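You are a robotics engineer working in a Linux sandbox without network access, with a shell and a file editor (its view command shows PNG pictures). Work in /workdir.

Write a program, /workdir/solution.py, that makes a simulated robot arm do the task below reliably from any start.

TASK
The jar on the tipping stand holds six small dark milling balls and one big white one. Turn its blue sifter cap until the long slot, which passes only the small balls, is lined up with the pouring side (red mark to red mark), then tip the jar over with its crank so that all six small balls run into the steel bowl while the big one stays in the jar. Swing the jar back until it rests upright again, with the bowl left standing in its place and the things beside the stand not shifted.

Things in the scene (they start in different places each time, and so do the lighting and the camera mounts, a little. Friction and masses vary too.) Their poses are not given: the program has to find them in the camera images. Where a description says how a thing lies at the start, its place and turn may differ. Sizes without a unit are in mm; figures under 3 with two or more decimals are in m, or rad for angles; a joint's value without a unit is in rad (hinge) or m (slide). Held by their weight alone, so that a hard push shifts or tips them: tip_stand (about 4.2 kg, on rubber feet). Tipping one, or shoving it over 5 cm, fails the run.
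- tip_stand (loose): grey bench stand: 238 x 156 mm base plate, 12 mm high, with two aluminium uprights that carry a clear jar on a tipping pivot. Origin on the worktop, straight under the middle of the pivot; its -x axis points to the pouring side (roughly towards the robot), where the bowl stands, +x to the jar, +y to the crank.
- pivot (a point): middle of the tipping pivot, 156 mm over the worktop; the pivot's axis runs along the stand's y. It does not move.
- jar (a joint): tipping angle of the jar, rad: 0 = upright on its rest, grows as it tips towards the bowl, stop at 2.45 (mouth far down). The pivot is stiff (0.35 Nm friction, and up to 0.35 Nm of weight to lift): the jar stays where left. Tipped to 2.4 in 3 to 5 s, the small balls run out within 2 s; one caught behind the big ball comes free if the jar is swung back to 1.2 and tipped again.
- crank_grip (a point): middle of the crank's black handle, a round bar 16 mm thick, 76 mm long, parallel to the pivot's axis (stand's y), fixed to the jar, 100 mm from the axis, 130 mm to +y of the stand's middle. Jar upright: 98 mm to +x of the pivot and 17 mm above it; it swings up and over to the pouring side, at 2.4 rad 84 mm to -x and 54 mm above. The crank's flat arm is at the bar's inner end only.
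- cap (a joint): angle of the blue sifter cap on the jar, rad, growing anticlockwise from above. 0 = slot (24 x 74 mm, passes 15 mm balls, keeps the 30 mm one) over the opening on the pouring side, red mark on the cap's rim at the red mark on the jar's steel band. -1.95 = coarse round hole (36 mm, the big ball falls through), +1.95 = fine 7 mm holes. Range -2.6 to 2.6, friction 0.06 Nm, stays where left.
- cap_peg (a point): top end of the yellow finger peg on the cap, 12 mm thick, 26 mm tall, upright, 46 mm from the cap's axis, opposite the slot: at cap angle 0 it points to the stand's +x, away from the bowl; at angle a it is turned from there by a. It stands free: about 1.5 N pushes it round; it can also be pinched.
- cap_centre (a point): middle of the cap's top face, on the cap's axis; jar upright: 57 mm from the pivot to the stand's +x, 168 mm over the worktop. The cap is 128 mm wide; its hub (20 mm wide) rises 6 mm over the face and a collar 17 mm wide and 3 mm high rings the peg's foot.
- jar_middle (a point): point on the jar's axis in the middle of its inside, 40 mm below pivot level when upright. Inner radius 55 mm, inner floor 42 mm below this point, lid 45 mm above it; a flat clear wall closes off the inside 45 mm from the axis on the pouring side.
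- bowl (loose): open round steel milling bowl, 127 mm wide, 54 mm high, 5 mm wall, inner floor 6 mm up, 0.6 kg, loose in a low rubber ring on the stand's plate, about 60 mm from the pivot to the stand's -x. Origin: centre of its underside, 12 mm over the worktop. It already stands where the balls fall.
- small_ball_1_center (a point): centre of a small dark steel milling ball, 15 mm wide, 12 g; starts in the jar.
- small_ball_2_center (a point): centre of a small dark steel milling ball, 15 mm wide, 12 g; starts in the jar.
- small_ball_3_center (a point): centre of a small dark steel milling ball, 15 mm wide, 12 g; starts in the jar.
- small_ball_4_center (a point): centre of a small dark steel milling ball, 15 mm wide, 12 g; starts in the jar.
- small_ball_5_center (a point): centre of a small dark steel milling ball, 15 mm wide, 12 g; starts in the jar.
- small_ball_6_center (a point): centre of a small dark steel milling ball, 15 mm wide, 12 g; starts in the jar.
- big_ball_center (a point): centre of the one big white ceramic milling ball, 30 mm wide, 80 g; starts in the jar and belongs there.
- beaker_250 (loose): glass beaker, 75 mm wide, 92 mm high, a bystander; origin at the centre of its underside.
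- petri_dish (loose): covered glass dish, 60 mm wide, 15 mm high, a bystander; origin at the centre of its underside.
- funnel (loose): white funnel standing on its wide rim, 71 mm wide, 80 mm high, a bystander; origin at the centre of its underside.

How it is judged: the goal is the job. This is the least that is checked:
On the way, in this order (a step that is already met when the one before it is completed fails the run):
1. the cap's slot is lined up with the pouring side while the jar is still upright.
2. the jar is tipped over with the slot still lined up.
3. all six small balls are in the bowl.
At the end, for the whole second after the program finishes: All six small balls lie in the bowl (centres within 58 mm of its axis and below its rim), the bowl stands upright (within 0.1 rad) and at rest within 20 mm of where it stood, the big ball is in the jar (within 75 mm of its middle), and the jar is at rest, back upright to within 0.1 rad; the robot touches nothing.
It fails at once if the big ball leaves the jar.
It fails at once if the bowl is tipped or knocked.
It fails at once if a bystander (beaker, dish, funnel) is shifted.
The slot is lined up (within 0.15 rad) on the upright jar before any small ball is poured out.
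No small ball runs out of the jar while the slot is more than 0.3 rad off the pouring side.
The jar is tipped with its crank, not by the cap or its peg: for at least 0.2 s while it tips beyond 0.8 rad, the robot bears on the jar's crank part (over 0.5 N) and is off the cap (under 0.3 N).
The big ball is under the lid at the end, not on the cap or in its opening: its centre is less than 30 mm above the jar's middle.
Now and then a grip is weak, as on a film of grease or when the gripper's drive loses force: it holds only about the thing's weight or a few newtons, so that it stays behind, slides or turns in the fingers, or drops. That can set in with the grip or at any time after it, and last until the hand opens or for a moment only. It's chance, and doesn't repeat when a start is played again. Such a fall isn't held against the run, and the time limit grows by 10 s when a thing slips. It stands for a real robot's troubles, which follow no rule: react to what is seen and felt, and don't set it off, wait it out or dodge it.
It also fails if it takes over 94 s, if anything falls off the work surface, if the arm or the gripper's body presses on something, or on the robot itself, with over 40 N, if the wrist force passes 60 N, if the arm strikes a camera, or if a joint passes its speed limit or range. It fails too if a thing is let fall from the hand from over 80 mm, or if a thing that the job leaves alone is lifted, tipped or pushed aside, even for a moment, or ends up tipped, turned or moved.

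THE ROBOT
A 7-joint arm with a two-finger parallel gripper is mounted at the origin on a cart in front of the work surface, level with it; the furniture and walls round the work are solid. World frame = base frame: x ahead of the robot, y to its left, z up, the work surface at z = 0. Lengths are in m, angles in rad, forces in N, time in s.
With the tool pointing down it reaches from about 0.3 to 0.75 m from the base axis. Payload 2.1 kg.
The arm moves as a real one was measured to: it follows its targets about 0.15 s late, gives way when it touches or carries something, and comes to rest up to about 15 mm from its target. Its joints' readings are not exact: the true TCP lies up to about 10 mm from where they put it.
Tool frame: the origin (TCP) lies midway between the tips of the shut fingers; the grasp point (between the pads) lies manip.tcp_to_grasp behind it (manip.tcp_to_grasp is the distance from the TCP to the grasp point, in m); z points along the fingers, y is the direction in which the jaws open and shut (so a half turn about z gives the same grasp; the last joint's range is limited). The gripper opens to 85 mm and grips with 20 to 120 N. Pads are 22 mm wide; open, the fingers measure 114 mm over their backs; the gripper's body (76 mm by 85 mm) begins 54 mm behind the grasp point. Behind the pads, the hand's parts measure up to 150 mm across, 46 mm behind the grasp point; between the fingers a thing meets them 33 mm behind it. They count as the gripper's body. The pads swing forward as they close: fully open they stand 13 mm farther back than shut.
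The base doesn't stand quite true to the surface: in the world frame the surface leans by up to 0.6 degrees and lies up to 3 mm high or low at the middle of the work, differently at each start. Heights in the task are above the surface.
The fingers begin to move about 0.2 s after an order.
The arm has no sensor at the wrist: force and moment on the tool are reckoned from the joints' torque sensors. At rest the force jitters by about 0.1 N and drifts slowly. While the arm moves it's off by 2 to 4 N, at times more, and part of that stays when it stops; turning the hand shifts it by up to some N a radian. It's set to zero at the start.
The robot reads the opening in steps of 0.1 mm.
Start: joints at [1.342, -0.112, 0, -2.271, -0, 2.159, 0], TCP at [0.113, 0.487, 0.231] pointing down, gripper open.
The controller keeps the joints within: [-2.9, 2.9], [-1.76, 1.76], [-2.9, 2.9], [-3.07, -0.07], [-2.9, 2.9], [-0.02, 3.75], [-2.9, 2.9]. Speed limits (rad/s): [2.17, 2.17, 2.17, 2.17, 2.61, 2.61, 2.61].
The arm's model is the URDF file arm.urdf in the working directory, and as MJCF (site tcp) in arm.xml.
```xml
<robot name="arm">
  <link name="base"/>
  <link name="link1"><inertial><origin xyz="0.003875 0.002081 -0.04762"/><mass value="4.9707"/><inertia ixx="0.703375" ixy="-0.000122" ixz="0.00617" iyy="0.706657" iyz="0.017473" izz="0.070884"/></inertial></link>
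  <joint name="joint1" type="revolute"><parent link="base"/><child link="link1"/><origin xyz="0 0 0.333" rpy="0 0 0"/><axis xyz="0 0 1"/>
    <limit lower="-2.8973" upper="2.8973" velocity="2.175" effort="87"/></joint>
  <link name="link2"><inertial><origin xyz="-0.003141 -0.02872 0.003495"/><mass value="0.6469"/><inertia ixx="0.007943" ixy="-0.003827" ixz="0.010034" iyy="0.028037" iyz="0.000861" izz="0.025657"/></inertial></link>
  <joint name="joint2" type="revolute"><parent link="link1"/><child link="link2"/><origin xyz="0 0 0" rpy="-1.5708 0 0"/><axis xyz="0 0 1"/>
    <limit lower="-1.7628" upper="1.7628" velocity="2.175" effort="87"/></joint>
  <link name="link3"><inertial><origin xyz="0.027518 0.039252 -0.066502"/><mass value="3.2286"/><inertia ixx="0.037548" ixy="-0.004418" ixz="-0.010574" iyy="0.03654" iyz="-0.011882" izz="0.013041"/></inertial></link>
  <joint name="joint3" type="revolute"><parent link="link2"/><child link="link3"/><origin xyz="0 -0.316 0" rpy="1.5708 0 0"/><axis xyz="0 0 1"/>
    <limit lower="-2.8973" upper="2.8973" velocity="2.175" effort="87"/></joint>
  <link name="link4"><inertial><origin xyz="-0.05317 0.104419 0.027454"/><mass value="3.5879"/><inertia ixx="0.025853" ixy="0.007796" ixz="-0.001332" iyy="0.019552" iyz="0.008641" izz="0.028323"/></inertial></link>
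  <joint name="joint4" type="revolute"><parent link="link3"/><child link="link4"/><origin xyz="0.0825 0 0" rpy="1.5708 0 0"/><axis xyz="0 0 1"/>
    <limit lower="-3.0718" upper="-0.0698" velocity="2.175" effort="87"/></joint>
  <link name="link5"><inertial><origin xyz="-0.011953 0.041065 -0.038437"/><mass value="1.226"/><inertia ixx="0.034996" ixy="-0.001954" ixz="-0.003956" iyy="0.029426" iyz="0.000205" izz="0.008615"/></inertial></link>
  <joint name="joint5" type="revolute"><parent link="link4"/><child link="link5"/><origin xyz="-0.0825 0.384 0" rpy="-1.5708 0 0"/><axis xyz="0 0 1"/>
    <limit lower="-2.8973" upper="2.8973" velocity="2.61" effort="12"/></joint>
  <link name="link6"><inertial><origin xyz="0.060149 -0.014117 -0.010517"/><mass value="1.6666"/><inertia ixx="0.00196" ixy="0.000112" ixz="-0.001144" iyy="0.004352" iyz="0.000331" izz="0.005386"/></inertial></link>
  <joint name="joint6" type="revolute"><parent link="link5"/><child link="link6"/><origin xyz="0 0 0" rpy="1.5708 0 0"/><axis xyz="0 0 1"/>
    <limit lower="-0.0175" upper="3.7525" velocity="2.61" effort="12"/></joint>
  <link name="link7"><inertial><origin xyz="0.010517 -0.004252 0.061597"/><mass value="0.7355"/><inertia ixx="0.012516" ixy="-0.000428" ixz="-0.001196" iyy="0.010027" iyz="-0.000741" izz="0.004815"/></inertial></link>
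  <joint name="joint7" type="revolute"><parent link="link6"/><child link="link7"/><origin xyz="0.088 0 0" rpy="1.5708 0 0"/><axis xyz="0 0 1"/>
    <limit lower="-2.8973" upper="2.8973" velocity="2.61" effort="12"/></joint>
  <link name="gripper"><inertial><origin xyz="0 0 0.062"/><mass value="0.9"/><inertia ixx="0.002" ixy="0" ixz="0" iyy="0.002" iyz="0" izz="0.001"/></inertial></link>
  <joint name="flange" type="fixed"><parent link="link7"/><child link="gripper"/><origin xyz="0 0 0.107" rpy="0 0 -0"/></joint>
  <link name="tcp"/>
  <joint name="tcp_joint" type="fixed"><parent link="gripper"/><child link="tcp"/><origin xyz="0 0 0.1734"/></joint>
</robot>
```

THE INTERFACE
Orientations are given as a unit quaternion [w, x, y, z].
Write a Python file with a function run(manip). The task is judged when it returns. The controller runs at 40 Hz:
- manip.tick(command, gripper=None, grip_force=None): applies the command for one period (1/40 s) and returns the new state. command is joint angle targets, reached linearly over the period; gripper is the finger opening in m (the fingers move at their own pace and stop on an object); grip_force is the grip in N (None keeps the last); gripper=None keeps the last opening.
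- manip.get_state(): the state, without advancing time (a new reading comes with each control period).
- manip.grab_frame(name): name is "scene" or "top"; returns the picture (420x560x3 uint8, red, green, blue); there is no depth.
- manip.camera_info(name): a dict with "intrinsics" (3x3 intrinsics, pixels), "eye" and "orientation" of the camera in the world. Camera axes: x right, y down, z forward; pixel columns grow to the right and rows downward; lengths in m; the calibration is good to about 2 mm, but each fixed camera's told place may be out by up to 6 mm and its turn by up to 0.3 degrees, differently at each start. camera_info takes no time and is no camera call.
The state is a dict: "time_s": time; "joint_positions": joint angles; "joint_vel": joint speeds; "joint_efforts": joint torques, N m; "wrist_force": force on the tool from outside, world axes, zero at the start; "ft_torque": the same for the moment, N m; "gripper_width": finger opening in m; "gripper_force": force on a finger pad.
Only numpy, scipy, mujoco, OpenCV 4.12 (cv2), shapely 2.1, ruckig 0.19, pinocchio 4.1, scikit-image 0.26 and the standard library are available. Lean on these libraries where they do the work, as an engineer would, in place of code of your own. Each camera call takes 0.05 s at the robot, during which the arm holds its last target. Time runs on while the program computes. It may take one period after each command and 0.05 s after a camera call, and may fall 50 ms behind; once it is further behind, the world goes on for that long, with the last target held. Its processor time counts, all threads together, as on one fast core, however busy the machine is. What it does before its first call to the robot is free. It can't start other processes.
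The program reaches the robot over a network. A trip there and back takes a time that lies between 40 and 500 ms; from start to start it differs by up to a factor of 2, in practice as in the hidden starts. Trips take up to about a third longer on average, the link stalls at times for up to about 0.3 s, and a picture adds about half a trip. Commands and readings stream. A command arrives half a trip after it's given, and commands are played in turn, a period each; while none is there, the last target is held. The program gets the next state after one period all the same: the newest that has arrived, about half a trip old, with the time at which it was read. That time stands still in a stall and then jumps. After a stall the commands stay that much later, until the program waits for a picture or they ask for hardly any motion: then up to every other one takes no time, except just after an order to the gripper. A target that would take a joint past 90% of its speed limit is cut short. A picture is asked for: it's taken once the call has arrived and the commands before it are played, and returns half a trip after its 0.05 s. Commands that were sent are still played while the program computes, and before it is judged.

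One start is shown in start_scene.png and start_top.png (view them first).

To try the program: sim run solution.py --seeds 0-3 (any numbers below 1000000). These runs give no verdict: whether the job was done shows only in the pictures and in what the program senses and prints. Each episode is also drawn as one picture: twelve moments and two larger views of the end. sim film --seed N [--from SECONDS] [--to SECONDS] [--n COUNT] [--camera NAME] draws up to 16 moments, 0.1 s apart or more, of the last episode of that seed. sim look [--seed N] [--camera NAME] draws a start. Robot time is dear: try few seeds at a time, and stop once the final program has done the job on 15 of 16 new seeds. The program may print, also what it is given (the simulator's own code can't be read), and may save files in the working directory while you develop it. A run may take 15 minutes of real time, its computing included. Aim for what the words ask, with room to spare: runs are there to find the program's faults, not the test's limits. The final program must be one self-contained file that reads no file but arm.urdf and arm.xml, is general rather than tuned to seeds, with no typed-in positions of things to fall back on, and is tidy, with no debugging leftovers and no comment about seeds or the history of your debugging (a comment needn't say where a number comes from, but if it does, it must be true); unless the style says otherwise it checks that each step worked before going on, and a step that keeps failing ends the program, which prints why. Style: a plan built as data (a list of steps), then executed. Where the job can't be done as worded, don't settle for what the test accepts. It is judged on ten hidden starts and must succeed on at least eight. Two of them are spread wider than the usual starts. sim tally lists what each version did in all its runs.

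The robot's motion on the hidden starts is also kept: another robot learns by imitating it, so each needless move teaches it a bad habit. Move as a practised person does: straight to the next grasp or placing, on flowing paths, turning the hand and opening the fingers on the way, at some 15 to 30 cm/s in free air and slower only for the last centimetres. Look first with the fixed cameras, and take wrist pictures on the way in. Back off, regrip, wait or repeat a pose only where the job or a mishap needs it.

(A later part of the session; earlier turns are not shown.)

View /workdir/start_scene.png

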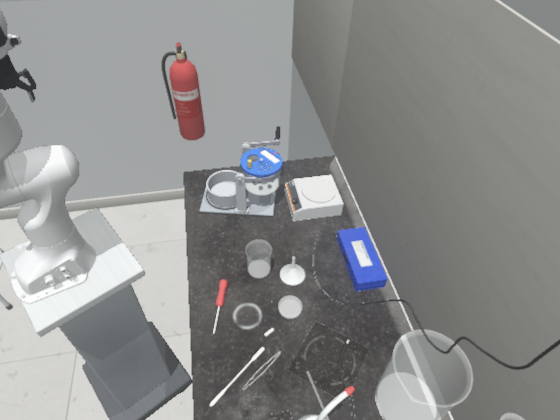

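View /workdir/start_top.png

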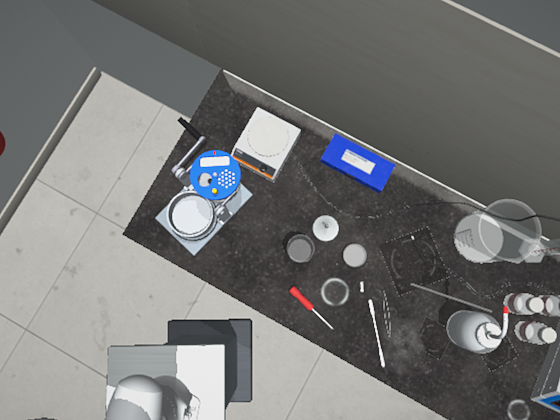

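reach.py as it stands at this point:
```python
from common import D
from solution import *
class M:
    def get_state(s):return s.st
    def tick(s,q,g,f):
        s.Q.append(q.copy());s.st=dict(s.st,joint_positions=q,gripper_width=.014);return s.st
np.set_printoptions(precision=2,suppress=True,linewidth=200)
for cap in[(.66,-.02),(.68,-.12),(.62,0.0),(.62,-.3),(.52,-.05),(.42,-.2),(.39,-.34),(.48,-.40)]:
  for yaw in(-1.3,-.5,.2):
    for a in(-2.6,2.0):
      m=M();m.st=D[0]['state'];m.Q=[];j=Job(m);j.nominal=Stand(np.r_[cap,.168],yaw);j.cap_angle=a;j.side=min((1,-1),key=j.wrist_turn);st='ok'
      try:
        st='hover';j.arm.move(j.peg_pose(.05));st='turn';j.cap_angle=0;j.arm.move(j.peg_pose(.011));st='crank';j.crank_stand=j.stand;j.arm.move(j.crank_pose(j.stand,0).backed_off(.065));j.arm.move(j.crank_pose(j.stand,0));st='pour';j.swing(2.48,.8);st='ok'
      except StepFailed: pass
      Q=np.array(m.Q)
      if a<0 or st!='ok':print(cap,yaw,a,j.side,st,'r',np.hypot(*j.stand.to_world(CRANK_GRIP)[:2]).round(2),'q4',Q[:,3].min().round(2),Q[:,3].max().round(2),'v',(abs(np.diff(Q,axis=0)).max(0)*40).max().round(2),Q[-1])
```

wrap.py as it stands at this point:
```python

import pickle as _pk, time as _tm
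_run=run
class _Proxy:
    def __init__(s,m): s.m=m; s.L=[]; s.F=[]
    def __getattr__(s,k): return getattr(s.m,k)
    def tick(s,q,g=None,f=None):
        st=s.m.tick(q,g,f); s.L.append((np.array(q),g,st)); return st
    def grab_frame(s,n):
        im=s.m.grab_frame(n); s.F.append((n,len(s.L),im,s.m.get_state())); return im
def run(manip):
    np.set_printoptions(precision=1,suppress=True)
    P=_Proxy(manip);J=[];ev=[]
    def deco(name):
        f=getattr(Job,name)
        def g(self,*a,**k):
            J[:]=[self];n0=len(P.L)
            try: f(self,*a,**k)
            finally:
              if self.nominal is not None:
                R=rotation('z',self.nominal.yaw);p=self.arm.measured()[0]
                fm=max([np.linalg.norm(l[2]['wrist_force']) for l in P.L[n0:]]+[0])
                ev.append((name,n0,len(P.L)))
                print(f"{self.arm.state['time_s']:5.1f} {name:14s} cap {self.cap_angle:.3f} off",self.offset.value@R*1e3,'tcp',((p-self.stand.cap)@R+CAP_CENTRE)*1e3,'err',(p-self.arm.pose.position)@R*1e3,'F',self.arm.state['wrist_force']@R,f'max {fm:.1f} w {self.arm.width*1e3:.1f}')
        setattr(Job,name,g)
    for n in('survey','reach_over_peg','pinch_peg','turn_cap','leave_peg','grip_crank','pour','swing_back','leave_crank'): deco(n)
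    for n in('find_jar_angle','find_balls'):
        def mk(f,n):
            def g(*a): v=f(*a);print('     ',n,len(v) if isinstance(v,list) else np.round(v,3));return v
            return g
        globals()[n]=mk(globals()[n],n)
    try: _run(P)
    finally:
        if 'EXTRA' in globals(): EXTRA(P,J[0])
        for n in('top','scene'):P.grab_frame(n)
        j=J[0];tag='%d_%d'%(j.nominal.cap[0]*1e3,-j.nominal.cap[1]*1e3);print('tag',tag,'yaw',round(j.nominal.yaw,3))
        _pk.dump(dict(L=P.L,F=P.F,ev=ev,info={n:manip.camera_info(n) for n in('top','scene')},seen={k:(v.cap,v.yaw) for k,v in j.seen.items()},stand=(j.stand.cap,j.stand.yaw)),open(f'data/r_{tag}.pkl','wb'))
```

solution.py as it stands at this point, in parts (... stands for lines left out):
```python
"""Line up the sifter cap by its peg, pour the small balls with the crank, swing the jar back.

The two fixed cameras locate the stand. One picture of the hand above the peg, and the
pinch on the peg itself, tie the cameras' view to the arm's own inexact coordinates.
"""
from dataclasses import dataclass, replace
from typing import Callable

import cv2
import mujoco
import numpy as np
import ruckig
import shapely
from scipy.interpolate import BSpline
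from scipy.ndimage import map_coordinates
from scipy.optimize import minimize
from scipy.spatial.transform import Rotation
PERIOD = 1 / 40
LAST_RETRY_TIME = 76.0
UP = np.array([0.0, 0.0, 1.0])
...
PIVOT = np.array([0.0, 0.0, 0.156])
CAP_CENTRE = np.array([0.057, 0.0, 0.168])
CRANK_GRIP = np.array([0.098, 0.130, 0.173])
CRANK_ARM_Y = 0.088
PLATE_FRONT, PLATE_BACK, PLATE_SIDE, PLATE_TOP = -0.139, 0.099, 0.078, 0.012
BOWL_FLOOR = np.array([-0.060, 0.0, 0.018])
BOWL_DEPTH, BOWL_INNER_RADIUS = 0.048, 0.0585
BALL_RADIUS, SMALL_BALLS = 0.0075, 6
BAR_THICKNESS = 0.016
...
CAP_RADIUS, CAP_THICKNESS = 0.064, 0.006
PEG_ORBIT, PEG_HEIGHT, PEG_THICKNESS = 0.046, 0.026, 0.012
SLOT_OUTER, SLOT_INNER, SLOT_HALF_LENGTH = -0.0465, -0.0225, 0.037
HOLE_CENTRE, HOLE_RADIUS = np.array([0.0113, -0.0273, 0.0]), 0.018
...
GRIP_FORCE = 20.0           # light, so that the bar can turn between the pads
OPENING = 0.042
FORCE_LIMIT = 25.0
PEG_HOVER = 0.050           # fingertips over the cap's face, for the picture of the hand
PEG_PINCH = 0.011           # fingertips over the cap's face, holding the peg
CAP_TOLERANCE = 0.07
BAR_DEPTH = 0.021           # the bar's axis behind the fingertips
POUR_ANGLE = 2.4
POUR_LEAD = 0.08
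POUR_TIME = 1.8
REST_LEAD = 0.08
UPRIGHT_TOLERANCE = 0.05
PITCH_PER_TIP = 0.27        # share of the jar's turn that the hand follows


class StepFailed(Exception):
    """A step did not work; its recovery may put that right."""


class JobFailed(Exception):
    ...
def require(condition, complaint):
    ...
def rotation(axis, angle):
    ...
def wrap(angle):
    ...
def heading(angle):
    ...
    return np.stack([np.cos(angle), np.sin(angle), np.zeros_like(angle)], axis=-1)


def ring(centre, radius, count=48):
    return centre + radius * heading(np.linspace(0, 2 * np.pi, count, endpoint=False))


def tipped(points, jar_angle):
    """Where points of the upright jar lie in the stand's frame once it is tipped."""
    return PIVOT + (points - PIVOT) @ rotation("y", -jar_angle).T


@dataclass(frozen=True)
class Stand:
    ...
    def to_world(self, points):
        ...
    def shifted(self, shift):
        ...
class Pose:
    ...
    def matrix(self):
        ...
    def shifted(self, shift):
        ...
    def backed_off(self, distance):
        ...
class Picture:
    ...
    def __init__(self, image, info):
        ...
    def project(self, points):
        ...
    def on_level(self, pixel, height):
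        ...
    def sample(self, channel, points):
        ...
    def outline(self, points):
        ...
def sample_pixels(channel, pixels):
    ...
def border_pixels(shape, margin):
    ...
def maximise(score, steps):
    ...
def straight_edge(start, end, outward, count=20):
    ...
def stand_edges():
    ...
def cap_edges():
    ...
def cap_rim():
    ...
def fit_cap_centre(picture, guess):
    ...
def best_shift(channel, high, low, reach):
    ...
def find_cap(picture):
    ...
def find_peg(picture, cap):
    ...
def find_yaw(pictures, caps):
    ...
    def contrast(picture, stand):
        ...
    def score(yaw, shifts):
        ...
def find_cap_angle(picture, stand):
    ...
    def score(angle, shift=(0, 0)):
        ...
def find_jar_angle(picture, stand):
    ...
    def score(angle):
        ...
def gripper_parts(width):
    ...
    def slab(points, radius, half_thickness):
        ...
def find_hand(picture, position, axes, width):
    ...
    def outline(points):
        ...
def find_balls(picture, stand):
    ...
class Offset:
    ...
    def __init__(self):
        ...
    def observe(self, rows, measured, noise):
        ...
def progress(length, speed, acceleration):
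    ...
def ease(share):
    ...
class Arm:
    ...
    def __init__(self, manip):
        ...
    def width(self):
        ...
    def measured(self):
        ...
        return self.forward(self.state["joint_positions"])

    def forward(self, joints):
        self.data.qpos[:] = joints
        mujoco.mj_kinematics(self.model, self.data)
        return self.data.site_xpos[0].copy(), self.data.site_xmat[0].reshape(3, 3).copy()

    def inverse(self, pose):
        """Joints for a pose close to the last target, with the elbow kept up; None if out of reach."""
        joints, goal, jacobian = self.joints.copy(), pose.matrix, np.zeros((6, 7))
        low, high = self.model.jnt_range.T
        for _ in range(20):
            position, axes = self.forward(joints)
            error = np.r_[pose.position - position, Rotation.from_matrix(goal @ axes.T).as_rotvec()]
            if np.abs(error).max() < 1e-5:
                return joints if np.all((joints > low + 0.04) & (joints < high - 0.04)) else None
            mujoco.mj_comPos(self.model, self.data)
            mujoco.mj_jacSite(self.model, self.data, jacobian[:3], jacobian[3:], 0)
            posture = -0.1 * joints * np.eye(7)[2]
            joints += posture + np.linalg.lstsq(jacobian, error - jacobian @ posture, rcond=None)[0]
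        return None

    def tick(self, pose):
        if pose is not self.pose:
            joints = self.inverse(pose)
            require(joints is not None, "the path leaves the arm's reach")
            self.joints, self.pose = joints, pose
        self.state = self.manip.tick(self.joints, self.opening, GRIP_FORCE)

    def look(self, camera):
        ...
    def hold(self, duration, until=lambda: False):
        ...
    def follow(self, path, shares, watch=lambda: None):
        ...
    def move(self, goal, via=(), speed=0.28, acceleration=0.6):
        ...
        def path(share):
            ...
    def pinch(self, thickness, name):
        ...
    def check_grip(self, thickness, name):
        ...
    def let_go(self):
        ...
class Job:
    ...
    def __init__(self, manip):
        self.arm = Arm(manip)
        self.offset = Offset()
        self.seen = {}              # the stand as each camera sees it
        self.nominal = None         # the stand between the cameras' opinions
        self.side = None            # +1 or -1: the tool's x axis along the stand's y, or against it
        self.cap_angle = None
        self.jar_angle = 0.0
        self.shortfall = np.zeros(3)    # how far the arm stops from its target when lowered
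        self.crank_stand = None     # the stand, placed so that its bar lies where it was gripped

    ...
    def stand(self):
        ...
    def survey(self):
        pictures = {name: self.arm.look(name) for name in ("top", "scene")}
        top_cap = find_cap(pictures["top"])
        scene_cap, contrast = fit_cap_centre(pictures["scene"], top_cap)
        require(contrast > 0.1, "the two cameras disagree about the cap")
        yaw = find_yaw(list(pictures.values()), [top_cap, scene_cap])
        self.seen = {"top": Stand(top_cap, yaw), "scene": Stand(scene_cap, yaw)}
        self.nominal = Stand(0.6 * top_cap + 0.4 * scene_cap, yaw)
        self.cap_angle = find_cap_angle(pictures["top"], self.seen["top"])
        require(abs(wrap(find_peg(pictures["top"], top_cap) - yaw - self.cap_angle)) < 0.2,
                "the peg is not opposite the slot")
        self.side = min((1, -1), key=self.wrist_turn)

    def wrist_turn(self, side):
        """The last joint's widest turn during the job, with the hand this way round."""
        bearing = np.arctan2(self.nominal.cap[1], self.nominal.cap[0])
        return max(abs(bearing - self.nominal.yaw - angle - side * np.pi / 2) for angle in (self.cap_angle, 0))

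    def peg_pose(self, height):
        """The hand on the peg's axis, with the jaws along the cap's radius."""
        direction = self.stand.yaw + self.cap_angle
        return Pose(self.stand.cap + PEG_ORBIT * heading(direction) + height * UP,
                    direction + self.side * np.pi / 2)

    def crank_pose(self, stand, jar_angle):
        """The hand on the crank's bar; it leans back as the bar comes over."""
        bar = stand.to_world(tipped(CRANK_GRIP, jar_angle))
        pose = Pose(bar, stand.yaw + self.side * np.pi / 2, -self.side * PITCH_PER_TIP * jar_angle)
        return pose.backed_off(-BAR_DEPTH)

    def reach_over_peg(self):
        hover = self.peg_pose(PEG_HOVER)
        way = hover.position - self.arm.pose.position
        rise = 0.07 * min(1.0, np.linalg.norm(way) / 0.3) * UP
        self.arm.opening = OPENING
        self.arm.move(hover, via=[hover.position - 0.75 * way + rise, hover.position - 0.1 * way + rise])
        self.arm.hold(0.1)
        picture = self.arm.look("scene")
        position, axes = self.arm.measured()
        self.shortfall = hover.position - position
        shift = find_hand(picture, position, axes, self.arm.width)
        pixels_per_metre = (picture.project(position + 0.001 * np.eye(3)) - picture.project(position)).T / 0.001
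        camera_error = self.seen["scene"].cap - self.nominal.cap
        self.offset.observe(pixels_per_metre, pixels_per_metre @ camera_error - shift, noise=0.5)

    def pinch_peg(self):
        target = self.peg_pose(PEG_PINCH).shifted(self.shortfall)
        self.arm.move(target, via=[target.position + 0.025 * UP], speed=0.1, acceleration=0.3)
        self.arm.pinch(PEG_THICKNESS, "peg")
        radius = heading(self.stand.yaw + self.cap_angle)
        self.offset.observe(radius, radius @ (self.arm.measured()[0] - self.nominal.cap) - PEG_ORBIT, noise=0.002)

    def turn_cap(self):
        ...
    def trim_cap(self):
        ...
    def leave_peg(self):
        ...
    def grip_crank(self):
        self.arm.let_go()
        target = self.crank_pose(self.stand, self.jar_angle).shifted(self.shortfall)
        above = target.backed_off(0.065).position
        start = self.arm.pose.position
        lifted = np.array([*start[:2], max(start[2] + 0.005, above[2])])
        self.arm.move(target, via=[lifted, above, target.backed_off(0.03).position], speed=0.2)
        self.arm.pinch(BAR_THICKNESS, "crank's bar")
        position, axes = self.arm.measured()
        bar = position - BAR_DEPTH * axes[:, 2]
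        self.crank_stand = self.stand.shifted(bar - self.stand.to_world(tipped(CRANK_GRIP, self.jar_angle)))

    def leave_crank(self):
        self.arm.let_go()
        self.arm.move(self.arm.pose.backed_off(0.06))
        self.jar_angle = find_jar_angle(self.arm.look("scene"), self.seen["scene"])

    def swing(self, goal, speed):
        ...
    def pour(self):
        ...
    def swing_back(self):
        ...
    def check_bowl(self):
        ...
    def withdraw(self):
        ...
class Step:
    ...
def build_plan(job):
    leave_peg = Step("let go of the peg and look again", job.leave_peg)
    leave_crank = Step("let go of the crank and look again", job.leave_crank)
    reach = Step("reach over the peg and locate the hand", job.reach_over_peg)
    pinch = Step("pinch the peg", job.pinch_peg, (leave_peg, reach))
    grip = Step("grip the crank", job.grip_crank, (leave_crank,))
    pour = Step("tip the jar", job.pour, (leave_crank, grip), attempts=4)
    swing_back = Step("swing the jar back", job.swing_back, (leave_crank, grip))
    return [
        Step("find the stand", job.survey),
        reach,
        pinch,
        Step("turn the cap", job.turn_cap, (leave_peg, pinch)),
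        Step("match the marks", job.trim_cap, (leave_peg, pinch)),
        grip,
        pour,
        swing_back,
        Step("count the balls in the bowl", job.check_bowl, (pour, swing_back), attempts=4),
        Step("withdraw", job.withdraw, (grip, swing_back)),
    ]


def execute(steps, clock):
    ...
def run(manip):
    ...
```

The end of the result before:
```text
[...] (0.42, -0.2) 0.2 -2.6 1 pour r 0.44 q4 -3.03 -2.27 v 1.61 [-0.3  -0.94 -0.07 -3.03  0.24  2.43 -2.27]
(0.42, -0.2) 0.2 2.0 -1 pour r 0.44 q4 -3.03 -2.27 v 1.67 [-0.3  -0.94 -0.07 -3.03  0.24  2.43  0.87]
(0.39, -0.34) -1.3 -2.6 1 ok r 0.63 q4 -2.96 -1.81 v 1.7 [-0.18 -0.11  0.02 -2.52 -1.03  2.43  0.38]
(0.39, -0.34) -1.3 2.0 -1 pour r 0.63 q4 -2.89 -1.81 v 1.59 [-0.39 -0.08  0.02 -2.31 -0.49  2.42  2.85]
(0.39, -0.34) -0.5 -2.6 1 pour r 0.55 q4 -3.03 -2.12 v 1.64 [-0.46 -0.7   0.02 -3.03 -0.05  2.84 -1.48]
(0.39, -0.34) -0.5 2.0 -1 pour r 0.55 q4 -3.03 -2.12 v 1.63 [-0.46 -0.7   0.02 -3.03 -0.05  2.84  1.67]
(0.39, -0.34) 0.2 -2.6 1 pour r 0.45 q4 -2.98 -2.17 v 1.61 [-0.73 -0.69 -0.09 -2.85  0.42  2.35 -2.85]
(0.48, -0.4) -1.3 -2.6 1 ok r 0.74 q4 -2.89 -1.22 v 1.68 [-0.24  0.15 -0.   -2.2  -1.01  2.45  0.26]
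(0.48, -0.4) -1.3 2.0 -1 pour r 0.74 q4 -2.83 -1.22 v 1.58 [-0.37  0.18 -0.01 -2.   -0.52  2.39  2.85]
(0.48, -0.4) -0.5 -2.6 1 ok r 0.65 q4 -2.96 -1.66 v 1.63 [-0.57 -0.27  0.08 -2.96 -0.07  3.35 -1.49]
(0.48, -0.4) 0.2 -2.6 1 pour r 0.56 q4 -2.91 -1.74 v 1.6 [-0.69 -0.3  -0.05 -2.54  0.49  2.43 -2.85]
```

```bash
cd /workdir; python3 - <<'E'
s=open('solution.py').read()
def rep(a,b):
    global s
    assert s.count(a)==1,a
    s=s.replace(a,b)
rep('PITCH_PER_TIP = 0.27        # share of the jar\'s turn that the hand follows\n','''UPRIGHT_LEANS = (0.0, 0.15, 0.3)            # the hand's lean on the crank, best first
POURING_LEANS = (0.65, 0.5, 0.35, 0.2)
EASY_JOINT_RANGE = np.array([[-2.7, -1.6, -2.7, -2.85, -2.7, 0.2, -2.7],
                             [2.7, 1.6, 2.7, -0.9, 2.7, 3.1, 2.7]])
''')
rep('from typing import Callable','from itertools import product\nfrom typing import Callable')
rep('''    def inverse(self, pose):
        """Joints for a pose close to the last target, with the elbow kept up; None if out of reach."""
        joints, goal, jacobian = self.joints.copy(),''','''    def inverse(self, pose, near):
        """Joints for a pose, found from the joints near, with the elbow kept up; None if out of reach."""
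        joints, goal, jacobian = near.copy(),''')
rep('''    def tick(self, pose):
        if pose is not self.pose:
            joints = self.inverse(pose)''','''    def reaches_easily(self, poses):
        """Whether the arm can run through the poses well inside its joints' ranges."""
        bearing = np.arctan2(poses[0].position[1], poses[0].position[0])
        joints = np.array([bearing, 0.3, 0.0, -1.9, 0.0, 2.2, bearing - poses[0].yaw])
        for pose in poses:
            joints = self.inverse(pose, joints)
            if joints is None or np.any((joints < EASY_JOINT_RANGE[0]) | (joints > EASY_JOINT_RANGE[1])):
                return False
        return True

    def tick(self, pose):
        if pose is not self.pose:
            joints = self.inverse(pose, self.joints)''')
a=s.index("        self.side = min((1, -1)");b=s.index("    def peg_pose")
s=s[:a]+'''
    def choose_hold(self):
        """Pick the way round and the lean of the hand with which the arm reaches the whole job."""
        for pouring, side, upright in product(POURING_LEANS, (1, -1), UPRIGHT_LEANS):
            self.side, self.leans = side, (upright, pouring)
            swing = [self.crank_pose(self.stand, angle) for angle in np.linspace(0, POUR_ANGLE + POUR_LEAD, 13)]
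            if (self.arm.reaches_easily([self.peg_pose(PEG_HOVER)])
                    and self.arm.reaches_easily([swing[0].backed_off(CRANK_HOVER), *swing])):
                return
        raise StepFailed("the crank is out of reach")

'''+s[b:]
rep("        self.cap_angle = None\n","        self.leans = None           # the hand's lean on the crank: jar upright, jar pouring\n        self.cap_angle = None\n")
rep("        pose = Pose(bar, stand.yaw + self.side * np.pi / 2, -self.side * PITCH_PER_TIP * jar_angle)\n        return pose.backed_off(-BAR_DEPTH)",
"        lean = self.leans[0] + (self.leans[1] - self.leans[0]) * jar_angle / POUR_ANGLE\n        return Pose(bar, stand.yaw + self.side * np.pi / 2, -self.side * lean).backed_off(-BAR_DEPTH)")
rep("target.backed_off(0.065)","target.backed_off(CRANK_HOVER)")
rep("backed_off(0.06))","backed_off(CRANK_HOVER))")
rep("POUR_ANGLE = 2.4\n","CRANK_HOVER = 0.065         # way of the hand onto the bar, and off it\nPOUR_ANGLE = 2.4\n")
rep('''        Step("find the stand", job.survey),
''','''        Step("find the stand", job.survey),
        Step("choose how to hold the crank", job.choose_hold, attempts=1),
''')
rep('''        self.arm.opening = OPENING
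        self.arm.move(hover, via=[hover.position - 0.75 * way + rise, hover.position - 0.1 * way + rise])
''','''        via = [clear_of_base(hover.position - share * way + rise) for share in (0.7, 0.1)]
        self.arm.opening = OPENING
        self.arm.move(hover, via)
''')
rep('''def tipped(''','''def clear_of_base(point, radius=0.44):
    """The point, moved outwards if it is closer than radius to the arm's base axis."""
    return np.r_[point[:2] * max(1.0, radius / np.linalg.norm(point[:2])), point[2]]


def tipped(''')
rep("via=[target.position + 0.025 * UP]","via=[target.position + 0.03 * UP]")
open('solution.py','w').write(s)
r=open('reach.py').read()
r=r.replace("j.side=min((1,-1),key=j.wrist_turn);","").replace("st='hover';j.arm.move(j.peg_pose(.05))","st='choose';m.Q.append(j.arm.joints);m.Q.append(j.arm.joints);j.choose_hold();st='hover';h=j.peg_pose(.05);w=h.position-j.arm.pose.position;j.arm.move(h,[clear_of_base(h.position-k*w+.07*UP) for k in(.7,.1)])").replace("j.side,st","j.side,j.leans,st")
open('reach.py','w').write(r)
w=open('wrap.py').read().replace("'yaw',round","j.side,j.leans,'yaw',round")
open('wrap.py','w').write(w)
E
python3 reach.py; cat solution.py wrap.py > dev.py; sim run dev.py --seeds 3-8
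```

```text
(0.66, -0.02) -1.3 -2.6 1 (0.3, 0.65) ok r 0.8 q4 -2.38 -0.92 v 1.7 [ 0.4   0.86 -0.01 -1.06 -0.67  1.77  0.31]
(0.66, -0.02) -0.5 -2.6 1 (0.0, 0.65) ok r 0.76 q4 -2.39 -1.0 v 1.66 [ 0.36  0.14 -0.   -2.23 -1.08  2.58  0.18]
(0.66, -0.02) 0.2 -2.6 1 (0.0, 0.5) ok r 0.68 q4 -2.77 -1.48 v 1.62 [ 0.19 -0.22 -0.02 -2.77  0.13  3.07 -1.72]
(0.68, -0.12) -1.3 -2.6 -1 (0.3, 0.2) choose r 0.83 q4 -2.27 -2.27 v 0.0 [ 1.34 -0.11  0.   -2.27 -0.    2.16  0.  ]
(0.68, -0.12) -1.3 2.0 -1 (0.3, 0.2) choose r 0.83 q4 -2.27 -2.27 v 0.0 [ 1.34 -0.11  0.   -2.27 -0.    2.16  0.  ]
(0.68, -0.12) -0.5 -2.6 1 (0.15, 0.65) ok r 0.78 q4 -2.41 -1.25 v 1.65 [ 0.15  0.12 -0.01 -2.28 -1.14  2.73  0.07]
(0.68, -0.12) 0.2 -2.6 1 (0.0, 0.5) ok r 0.69 q4 -2.68 -1.3 v 1.62 [ 0.04 -0.17 -0.03 -2.68  0.62  2.99 -2.35]
(0.62, 0.0) -1.3 -2.6 1 (0.0, 0.65) ok r 0.76 q4 -2.39 -1.06 v 1.71 [ 0.45  0.73 -0.01 -1.27 -0.68  1.8   0.4 ]
(0.62, 0.0) -0.5 -2.6 1 (0.0, 0.65) ok r 0.72 q4 -2.4 -1.31 v 1.67 [ 0.43  0.07  0.   -2.32 -1.08  2.54  0.24]
(0.62, 0.0) 0.2 -2.6 1 (0.0, 0.35) ok r 0.65 q4 -2.77 -1.69 v 1.63 [ 0.21 -0.31  0.   -2.77 -0.01  2.82 -1.54]
(0.62, -0.3) -1.3 -2.6 1 (0.3, 0.65) ok r 0.82 q4 -2.47 -1.05 v 1.68 [-0.01  0.5  -0.01 -1.69 -0.82  2.21  0.21]
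(0.62, -0.3) -0.5 -2.6 1 (0.0, 0.65) ok r 0.75 q4 -2.48 -1.14 v 1.64 [-0.3  -0.01 -0.   -2.46 -1.39  3.02 -0.03]
(0.62, -0.3) 0.2 -2.6 1 (0.0, 0.35) ok r 0.66 q4 -2.59 -1.35 v 1.61 [-0.45 -0.18 -0.01 -2.59  0.47  2.65 -2.62]
(0.52, -0.05) -1.3 -2.6 1 (0.0, 0.65) ok r 0.66 q4 -2.46 -1.67 v 1.74 [ 0.42  0.37  0.   -1.84 -0.73  1.97  0.53]
(0.52, -0.05) -0.5 -2.6 1 (0.0, 0.65) ok r 0.62 q4 -2.67 -1.85 v 1.68 [ 0.38 -0.24  0.03 -2.67 -1.14  2.58  0.3 ]
(0.52, -0.05) 0.2 -2.6 -1 (0.3, 0.2) choose r 0.54 q4 -2.27 -2.27 v 0.0 [ 1.34 -0.11  0.   -2.27 -0.    2.16  0.  ]
(0.52, -0.05) 0.2 2.0 -1 (0.3, 0.2) choose r 0.54 q4 -2.27 -2.27 v 0.0 [ 1.34 -0.11  0.   -2.27 -0.    2.16  0.  ]
(0.42, -0.2) -1.3 -2.6 1 (0.0, 0.65) ok r 0.59 q4 -2.58 -1.96 v 1.72 [ 0.17 -0.01  0.01 -2.38 -0.88  2.21  0.52]
(0.42, -0.2) -0.5 -2.6 -1 (0.3, 0.2) choose r 0.53 q4 -2.27 -2.27 v 0.0 [ 1.34 -0.11  0.   -2.27 -0.    2.16  0.  ]
(0.42, -0.2) -0.5 2.0 -1 (0.3, 0.2) choose r 0.53 q4 -2.27 -2.27 v 0.0 [ 1.34 -0.11  0.   -2.27 -0.    2.16  0.  ]
(0.42, -0.2) 0.2 -2.6 -1 (0.3, 0.2) choose r 0.44 q4 -2.27 -2.27 v 0.0 [ 1.34 -0.11  0.   -2.27 -0.    2.16  0.  ]
(0.42, -0.2) 0.2 2.0 -1 (0.3, 0.2) choose r 0.44 q4 -2.27 -2.27 v 0.0 [ 1.34 -0.11  0.   -2.27 -0.    2.16  0.  ]
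(0.39, -0.34) -1.3 -2.6 1 (0.0, 0.65) ok r 0.63 q4 -2.66 -1.81 v 1.7 [-0.17 -0.11  0.02 -2.52 -1.04  2.43  0.38]
(0.39, -0.34) -1.3 2.0 -1 (0.3, 0.2) choose r 0.63 q4 -2.27 -2.27 v 0.0 [ 1.34 -0.11  0.   -2.27 -0.    2.16  0.  ]
(0.39, -0.34) -0.5 -2.6 -1 (0.3, 0.2) choose r 0.55 q4 -2.27 -2.27 v 0.0 [ 1.34 -0.11  0.   -2.27 -0.    2.16  0.  ]
(0.39, -0.34) -0.5 2.0 -1 (0.3, 0.2) choose r 0.55 q4 -2.27 -2.27 v 0.0 [ 1.34 -0.11  0.   -2.27 -0.    2.16  0.  ]
(0.39, -0.34) 0.2 -2.6 -1 (0.3, 0.2) choose r 0.45 q4 -2.27 -2.27 v 0.0 [ 1.34 -0.11  0.   -2.27 -0.    2.16  0.  ]
(0.39, -0.34) 0.2 2.0 -1 (0.3, 0.2) choose r 0.45 q4 -2.27 -2.27 v 0.0 [ 1.34 -0.11  0.   -2.27 -0.    2.16  0.  ]
(0.48, -0.4) -1.3 -2.6 1 (0.0, 0.65) ok r 0.74 q4 -2.58 -1.22 v 1.68 [-0.24  0.15 -0.   -2.2  -1.01  2.45  0.26]
(0.48, -0.4) -0.5 -2.6 1 (0.0, 0.35) ok r 0.65 q4 -2.75 -1.66 v 1.63 [-0.48 -0.29  0.   -2.75 -0.02  2.82 -1.53]
(0.48, -0.4) 0.2 -2.6 -1 (0.3, 0.2) choose r 0.56 q4 -2.27 -2.27 v 0.0 [ 1.34 -0.11  0.   -2.27 -0.    2.16  0.  ]
seed 3: ran (26.66 s, 0.09 s of it while the program computed)
  peaks (forces smoothed over 0.04 s; joint_speed as a share of its limit): {'wrist_N': 10.87, 'joint_speed': 0.49}
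  printed:
      0.8 survey         cap -1.342 off [0. 0. 0.] tcp [-663.3  436.5  230.9] err [0. 0. 0.] F [ 0.  -0.2  0.1] max 0.0 w 85.3
      5.4 reach_over_peg cap -1.342 off [ 1.1 -2.  -0.5] tcp [ 61.9 -44.5 217.1] err [-4.4 -1.7 -1.4] F [ 0.4 -1.4 -2.4] max 5.0 w 42.0
      7.3 pinch_peg      cap -1.342 off [ 1.1 -3.   0.2] tcp [ 68.1 -45.1 179.5] err [-3.8 -3.  -0.2] F [ 0.8 -3.  -0.3] max 8.4 w 10.8
      9.6 turn_cap       cap -0.019 off [ 1.1 -3.   0.2] tcp [103.   -0.9 180.4] err [-0.4 -1.4  0.6] F [ 2.2 -3.6 -2. ] max 9.0 w 10.8
     12.7 grip_crank     cap -0.019 off [ 1.1 -3.   0.2] tcp [ 99.8 130.  150.4] err [-2.7 -1.7 -3. ] F [ 0.3 -0.2 -3. ] max 6.6 w 15.2
          find_jar_angle 2.45
     18.2 pour           cap -0.019 off [ 1.1 -3.   0.2] tcp [-77.2 134.6 182.5] err [0.9 4.5 1. ] F [-1.6  0.9  2.8] max 12.6 w 15.2
          find_jar_angle 0.01
     21.9 swing_back     cap -0.019 off [ 1.1 -3.   0.2] tcp [100.4 129.5 143.7] err [-0.6 -0.6  1.2] F [ 0.6 -0.4  0.6] max 9.8 w 15.2
          find_balls 6
          find_jar_angle 0.01
     24.3 leave_crank    cap -0.019 off [ 1.1 -3.   0.2] tcp [105.1 128.9 205.6] err [ 3.4 -1.3 -1.9] F [-0.1 -0.4 -2.5] max 4.3 w 42.0
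    done: six small balls in the bowl, jar upright
    tag 476_273 1 (0.0, 0.35) yaw -0.58
seed 4: ran (27.32 s, 0.07 s of it while the program computed)
  peaks (forces smoothed over 0.04 s; joint_speed as a share of its limit): {'wrist_N': 13.32, 'joint_speed': 0.53}
  printed:
      0.7 survey         cap -2.068 off [0. 0. 0.] tcp [-679.6  386.5  230.9] err [ 0. -0. -0.] F [-0.1  0.3  0.1] max 0.0 w 85.3
      5.1 reach_over_peg cap -2.068 off [11.1 -0.4  0.3] tcp [ 20.1 -42.4 215.4] err [-3.8 -2.4 -2.3] F [-0.5  6.9 -1.5] max 8.8 w 42.0
      7.0 pinch_peg      cap -2.068 off [10.2 -5.1  3.5] tcp [ 33.4 -41.7 177.1] err [-6.5 -8.4 -1.1] F [-0.2  0.7  1.6] max 8.6 w 11.0
      9.8 turn_cap       cap 0.077 off [10.2 -5.1  3.5] tcp [101.2  -0.1 177.1] err [-3.7  0.7 -1.1] F [0.5 0.2 0.3] max 8.6 w 11.0
     10.8 turn_cap       cap 0.058 off [10.2 -5.1  3.5] tcp [101.2  -1.8 176.9] err [ 0.2  1.7 -1.2] F [-2.8  3.1  3.5] max 4.7 w 11.0
     13.8 grip_crank     cap 0.058 off [10.2 -5.1  3.5] tcp [ 97.3 130.4 151.2] err [-4.5 -2.  -3.1] F [-4.4  0.9  2.6] max 11.7 w 15.3
          find_jar_angle 2.41
     19.3 pour           cap 0.058 off [10.2 -5.1  3.5] tcp [-74.3 134.6 191.4] err [0.6 4.  5.8] F [2.  6.2 2.8] max 13.1 w 15.2
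          find_jar_angle 0.0
     22.9 swing_back     cap 0.058 off [10.2 -5.1  3.5] tcp [ 97.3 128.9 144.3] err [-1.  -1.7  1. ] F [0.1 2.2 1.5] max 14.9 w 15.2
          find_balls 6
          find_jar_angle 0.0
     25.1 leave_crank    cap 0.058 off [10.2 -5.1  3.5] tcp [103.1 129.7 206.7] err [ 3.4 -1.  -1.7] F [ 0.3  2.1 -1. ] max 3.9 w 42.0
    done: six small balls in the bowl, jar upright
    tag 564_212 1 (0.0, 0.65) yaw -0.514
seed 5: ran (28.33 s, 0.06 s of it while the program computed)
  peaks (forces smoothed over 0.04 s; joint_speed as a share of its limit): {'wrist_N': 13.58, 'joint_speed': 0.55}
  printed:
      0.8 survey         cap -2.370 off [0. 0. 0.] tcp [-642.9  353.3  230.9] err [0. 0. 0.] F [ 0.2 -0.2 -0. ] max 0.0 w 85.3
      5.0 reach_over_peg cap -2.370 off [4. 0. 0.] tcp [ 15.3 -34.9 216. ] err [-4.7 -2.8 -2. ] F [ 3.8 -1.8  0.8] max 7.1 w 42.0
      6.9 pinch_peg      cap -2.370 off [ 3.6 -2.7  1.8] tcp [ 22.9 -32.9 176.9] err [-6.3 -6.4 -2.4] F [ 1.9 -5.2  0.6] max 9.1 w 11.0
      9.9 turn_cap       cap 0.076 off [ 3.6 -2.7  1.8] tcp [103.5  -1.5 177.4] err [-0.9 -1.3 -1.8] F [ 2.7 -0.8 -0.7] max 6.6 w 11.0
     11.1 turn_cap       cap 0.036 off [ 3.6 -2.7  1.8] tcp [103.5  -3.8 177.3] err [ 0.3  1.2 -1.9] F [1.2 2.1 2.1] max 3.2 w 11.0
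     14.2 grip_crank     cap 0.036 off [ 3.6 -2.7  1.8] tcp [ 99.3 131.5 151. ] err [-3.4 -1.3 -2.9] F [ 0.8 -0.9  1. ] max 4.5 w 15.3
          find_jar_angle 2.41
     19.8 pour           cap 0.036 off [ 3.6 -2.7  1.8] tcp [-71.5 135.1 191.4] err [1.5 3.5 6. ] F [-0.2  3.4  3.3] max 12.9 w 15.2
          find_jar_angle 0.01
     23.5 swing_back     cap 0.036 off [ 3.6 -2.7  1.8] tcp [ 99.5 130.4 143.9] err [-0.7 -1.3  0.8] F [1.1 0.5 2.1] max 15.9 w 15.2
          find_balls 6
          find_jar_angle 0.01
     25.9 leave_crank    cap 0.036 off [ 3.6 -2.7  1.8] tcp [105.2 130.9 206.3] err [ 3.5 -0.7 -1.9] F [ 1.5  0.4 -0.1] max 3.3 w 42.0
    done: six small balls in the bowl, jar upright
    tag 512_188 1 (0.0, 0.65) yaw -0.568
seed 6: ran (52.04 s, 0.07 s of it while the program computed)
  peaks (forces smoothed over 0.04 s; joint_speed as a share of its limit): {'wrist_N': 12.33, 'joint_speed': 0.52}
  printed:
      0.6 survey         cap -1.750 off [0. 0. 0.] tcp [-611.1  339.9  230.9] err [ 0. -0. -0.] F [ 0.1 -0.1 -0.1] max 0.0 w 85.3
      4.6 reach_over_peg cap -1.750 off [ 3.2 -3.4 -0.8] tcp [ 41.2 -45.2 217.4] err [-4.5 -3.4 -1.4] F [ 2.2 -5.5 -0.6] max 6.5 w 42.0
      6.4 pinch_peg      cap -1.750 off [ 2.3 -7.9  1.8] tcp [ 50.8 -47.1 177. ] err [-3.4 -9.7 -0.8] F [ 0.5 -8.9  3.1] max 12.6 w 11.1
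      8.8 turn_cap       cap 0.058 off [ 2.3 -7.9  1.8] tcp [104.2   1.6 177.1] err [-0.3 -0.7 -0.6] F [ 0.  -1.8  0.7] max 9.9 w 11.0
     11.7 grip_crank     cap 0.058 off [ 2.3 -7.9  1.8] tcp [101.7 130.5 151.5] err [-0.8 -2.9 -1.9] F [ 1.1 -1.6 -1.5] max 6.0 w 15.2
          find_jar_angle 2.4
     17.1 pour           cap 0.058 off [ 2.3 -7.9  1.8] tcp [-69.3 136.5 192.2] err [1.6 5.8 6.3] F [1.6 5.5 4.9] max 15.3 w 15.2
          find_jar_angle 0.01
     20.6 swing_back     cap 0.058 off [ 2.3 -7.9  1.8] tcp [101.9 128.7 144.9] err [-0.6 -1.9  1.2] F [-1.4 -0.9  2.9] max 12.5 w 15.2
          find_balls 4
    count the balls in the bowl: only 4 balls are seen in the bowl; trying again
          find_jar_angle 2.39
     26.5 pour           cap 0.058 off [ 2.3 -7.9  1.8] tcp [-66.8 135.1 190.7] err [4.  4.5 4.8] F [4.5 4.3 4.4] max 12.2 w 15.2
          find_jar_angle 0.01
     30.0 swing_back     cap 0.058 off [ 2.3 -7.9  1.8] tcp [101.6 127.7 144.6] err [-0.8 -3.   1. ] F [-0.2 -1.   3.3] max 9.4 w 15.2
          find_balls 4
    count the balls in the bowl: only 4 balls are seen in the bowl; trying again
          find_jar_angle 2.39
     35.9 pour           cap 0.058 off [ 2.3 -7.9  1.8] tcp [-66.3 134.1 190.3] err [4.5 3.4 4.5] F [5.8 5.2 2.4] max 11.4 w 15.2
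          find_jar_angle 0.01
     39.4 swing_back     cap 0.058 off [ 2.3 -7.9  1.8] tcp [101.6 126.7 144.5] err [-0.9 -3.9  0.9] F [-2.2 -1.3  1.9] max 9.9 w 15.2
          find_balls 4
    count the balls in the bowl: only 4 balls are seen in the bowl; trying again
          find_jar_angle 2.39
     45.2 pour           cap 0.058 off [ 2.3 -7.9  1.8] tcp [-66.1 133.2 190.3] err [4.8 2.5 4.4] F [5.3 4.3 2.8] max 12.3 w 15.2
          find_jar_angle 0.02
     48.8 swing_back     cap 0.058 off [ 2.3 -7.9  1.8] tcp [101.5 126.  144.5] err [-0.9 -4.7  0.9] F [-2.9 -0.2  2.4] max 10.1 w 15.2
          find_balls 4
    stopped: could not count the balls in the bowl in 4 tries: only 4 balls are seen in the bowl
    tag 591_90 1 (0.0, 0.65) yaw -0.408
seed 7: ran (55.04 s, 0.07 s of it while the program computed)
  peaks (forces smoothed over 0.04 s; joint_speed as a share of its limit): {'wrist_N': 12.78, 'joint_speed': 0.53}
  printed:
      0.8 survey         cap -1.628 off [0. 0. 0.] tcp [-746.   -65.2  230.9] err [-0.  0.  0.] F [-0.3  0.1  0.1] max 0.0 w 85.3
      5.0 reach_over_peg cap -1.628 off [2.8 2.8 0.3] tcp [ 48.9 -53.5 216. ] err [-2.6 -4.7 -1.7] F [ 1.4 -3.7  1.8] max 4.8 w 42.0
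      7.0 pinch_peg      cap -1.628 off [ 5.2 -2.7  4.1] tcp [ 54.5 -48.4 174. ] err [ -0.1 -12.7  -3. ] F [  2.4 -11.1   2.9] max 15.1 w 11.1
      9.4 turn_cap       cap 0.066 off [ 5.2 -2.7  4.1] tcp [105.3  -3.2 174.7] err [-0.1 -3.5 -2.3] F [ 1.2 -3.8 -2. ] max 12.0 w 11.1
     12.7 grip_crank     cap 0.066 off [ 5.2 -2.7  4.1] tcp [101.3 130.2 154.6] err [ 0.6 -4.5  1. ] F [1.8 0.3 0. ] max 8.5 w 15.2
          find_jar_angle 2.44
     18.2 pour           cap 0.066 off [ 5.2 -2.7  4.1] tcp [-71.4 133.6 194.6] err [-0.1  3.2  5.6] F [2.3 3.1 4. ] max 15.1 w 15.2
          find_jar_angle -0.04
     21.9 swing_back     cap 0.066 off [ 5.2 -2.7  4.1] tcp [101.4 128.  147.8] err [-0.6 -2.4  1. ] F [-0.2 -0.2  1.6] max 9.8 w 15.2
          find_balls 3
    count the balls in the bowl: only 3 balls are seen in the bowl; trying again
          find_jar_angle 2.43
     28.0 pour           cap 0.066 off [ 5.2 -2.7  4.1] tcp [-69.5 131.8 194.1] err [1.8 1.3 5.1] F [3.1 3.3 3.8] max 12.7 w 15.2
          find_jar_angle -0.04
     31.7 swing_back     cap 0.066 off [ 5.2 -2.7  4.1] tcp [101.4 126.6 147.6] err [-0.6 -3.9  0.8] F [ 0.3 -1.9  2.7] max 9.5 w 15.2
          find_balls 3
    count the balls in the bowl: only 3 balls are seen in the bowl; trying again
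          find_jar_angle 2.42
     37.8 pour           cap 0.066 off [ 5.2 -2.7  4.1] tcp [-69.4 130.7 194.1] err [1.9 0.3 5.1] F [2.5 1.4 4.7] max 12.5 w 15.2
          find_jar_angle -0.04
     41.5 swing_back     cap 0.066 off [ 5.2 -2.7  4.1] tcp [101.4 125.8 147.5] err [-0.6 -4.6  0.7] F [ 1.9 -3.1  2.5] max 10.2 w 15.2
          find_balls 3
    count the balls in the bowl: only 3 balls are seen in the bowl; trying again
          find_jar_angle 2.42
     47.6 pour           cap 0.066 off [ 5.2 -2.7  4.1] tcp [-69.3 130.1 194. ] err [ 2.  -0.3  5. ] F [2.3 0.9 2.9] max 12.5 w 15.2
          find_jar_angle -0.04
     51.2 swing_back     cap 0.066 off [ 5.2 -2.7  4.1] tcp [101.4 125.4 147.4] err [-0.6 -5.1  0.7] F [-0.2 -2.6  3. ] max 9.1 w 15.2
          find_balls 3
    stopped: could not count the balls in the bowl in 4 tries: only 3 balls are seen in the bowl
    tag 523_206 1 (0.0, 0.65) yaw -1.117
seed 8: ran (24.59 s, 0.07 s of it while the program computed)
  peaks (forces smoothed over 0.04 s; joint_speed as a share of its limit): {'wrist_N': 12.23, 'joint_speed': 0.52}
  printed:
      0.5 survey         cap -1.726 off [0. 0. 0.] tcp [-705.6  293.7  230.9] err [-0. -0.  0.] F [ 0.1  0.3 -0. ] max 0.0 w 85.3
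      4.8 reach_over_peg cap -1.726 off [ 3.2 -3.1 -0.9] tcp [ 42.4 -45.6 217.3] err [-4.3 -3.3 -1.5] F [-5.4  7.4  0.2] max 10.5 w 42.0
      6.6 pinch_peg      cap -1.726 off [ 3.1 -5.4  0.5] tcp [ 50.8 -46.4 178.4] err [-3.5 -6.4 -0.7] F [-2.4  2.8  2.1] max 9.9 w 11.0
      8.9 turn_cap       cap 0.013 off [ 3.1 -5.4  0.5] tcp [101.8   1.7 178.7] err [-2.   0.7 -0.4] F [-2.7  1.1  0. ] max 9.8 w 11.0
     11.8 grip_crank     cap 0.013 off [ 3.1 -5.4  0.5] tcp [ 98.1 131.  150.8] err [-4.2 -2.3 -2.7] F [-8.  -0.5  1.8] max 8.2 w 15.2
          find_jar_angle 2.41
     17.2 pour           cap 0.013 off [ 3.1 -5.4  0.5] tcp [-73.  135.5 191.2] err [1.2 4.3 6.1] F [-1.2  5.7  2.4] max 13.8 w 15.2
          find_jar_angle -0.01
     20.7 swing_back     cap 0.013 off [ 3.1 -5.4  0.5] tcp [ 98.2 129.3 144. ] err [-0.9 -1.9  1. ] F [-1.8  0.3  1. ] max 16.1 w 15.2
          find_balls 6
          find_jar_angle -0.01
     22.6 leave_crank    cap 0.013 off [ 3.1 -5.4  0.5] tcp [104.  130.9 206.3] err [ 3.5 -0.3 -1.6] F [-0.7  2.2 -1.1] max 4.0 w 42.0
    done: six small balls in the bowl, jar upright
    tag 550_204 1 (0.0, 0.65) yaw -0.639
seed 3 drawn, picture: /workdir/pics/film_20_3.png
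seed 4 drawn, picture: /workdir/pics/film_20_4.png
seed 5 drawn, picture: /workdir/pics/film_20_5.png
seed 6 drawn, picture: /workdir/pics/film_20_6.png
seed 7 drawn, picture: /workdir/pics/film_20_7.png
seed 8 drawn, picture: /workdir/pics/film_20_8.png
6 run
```

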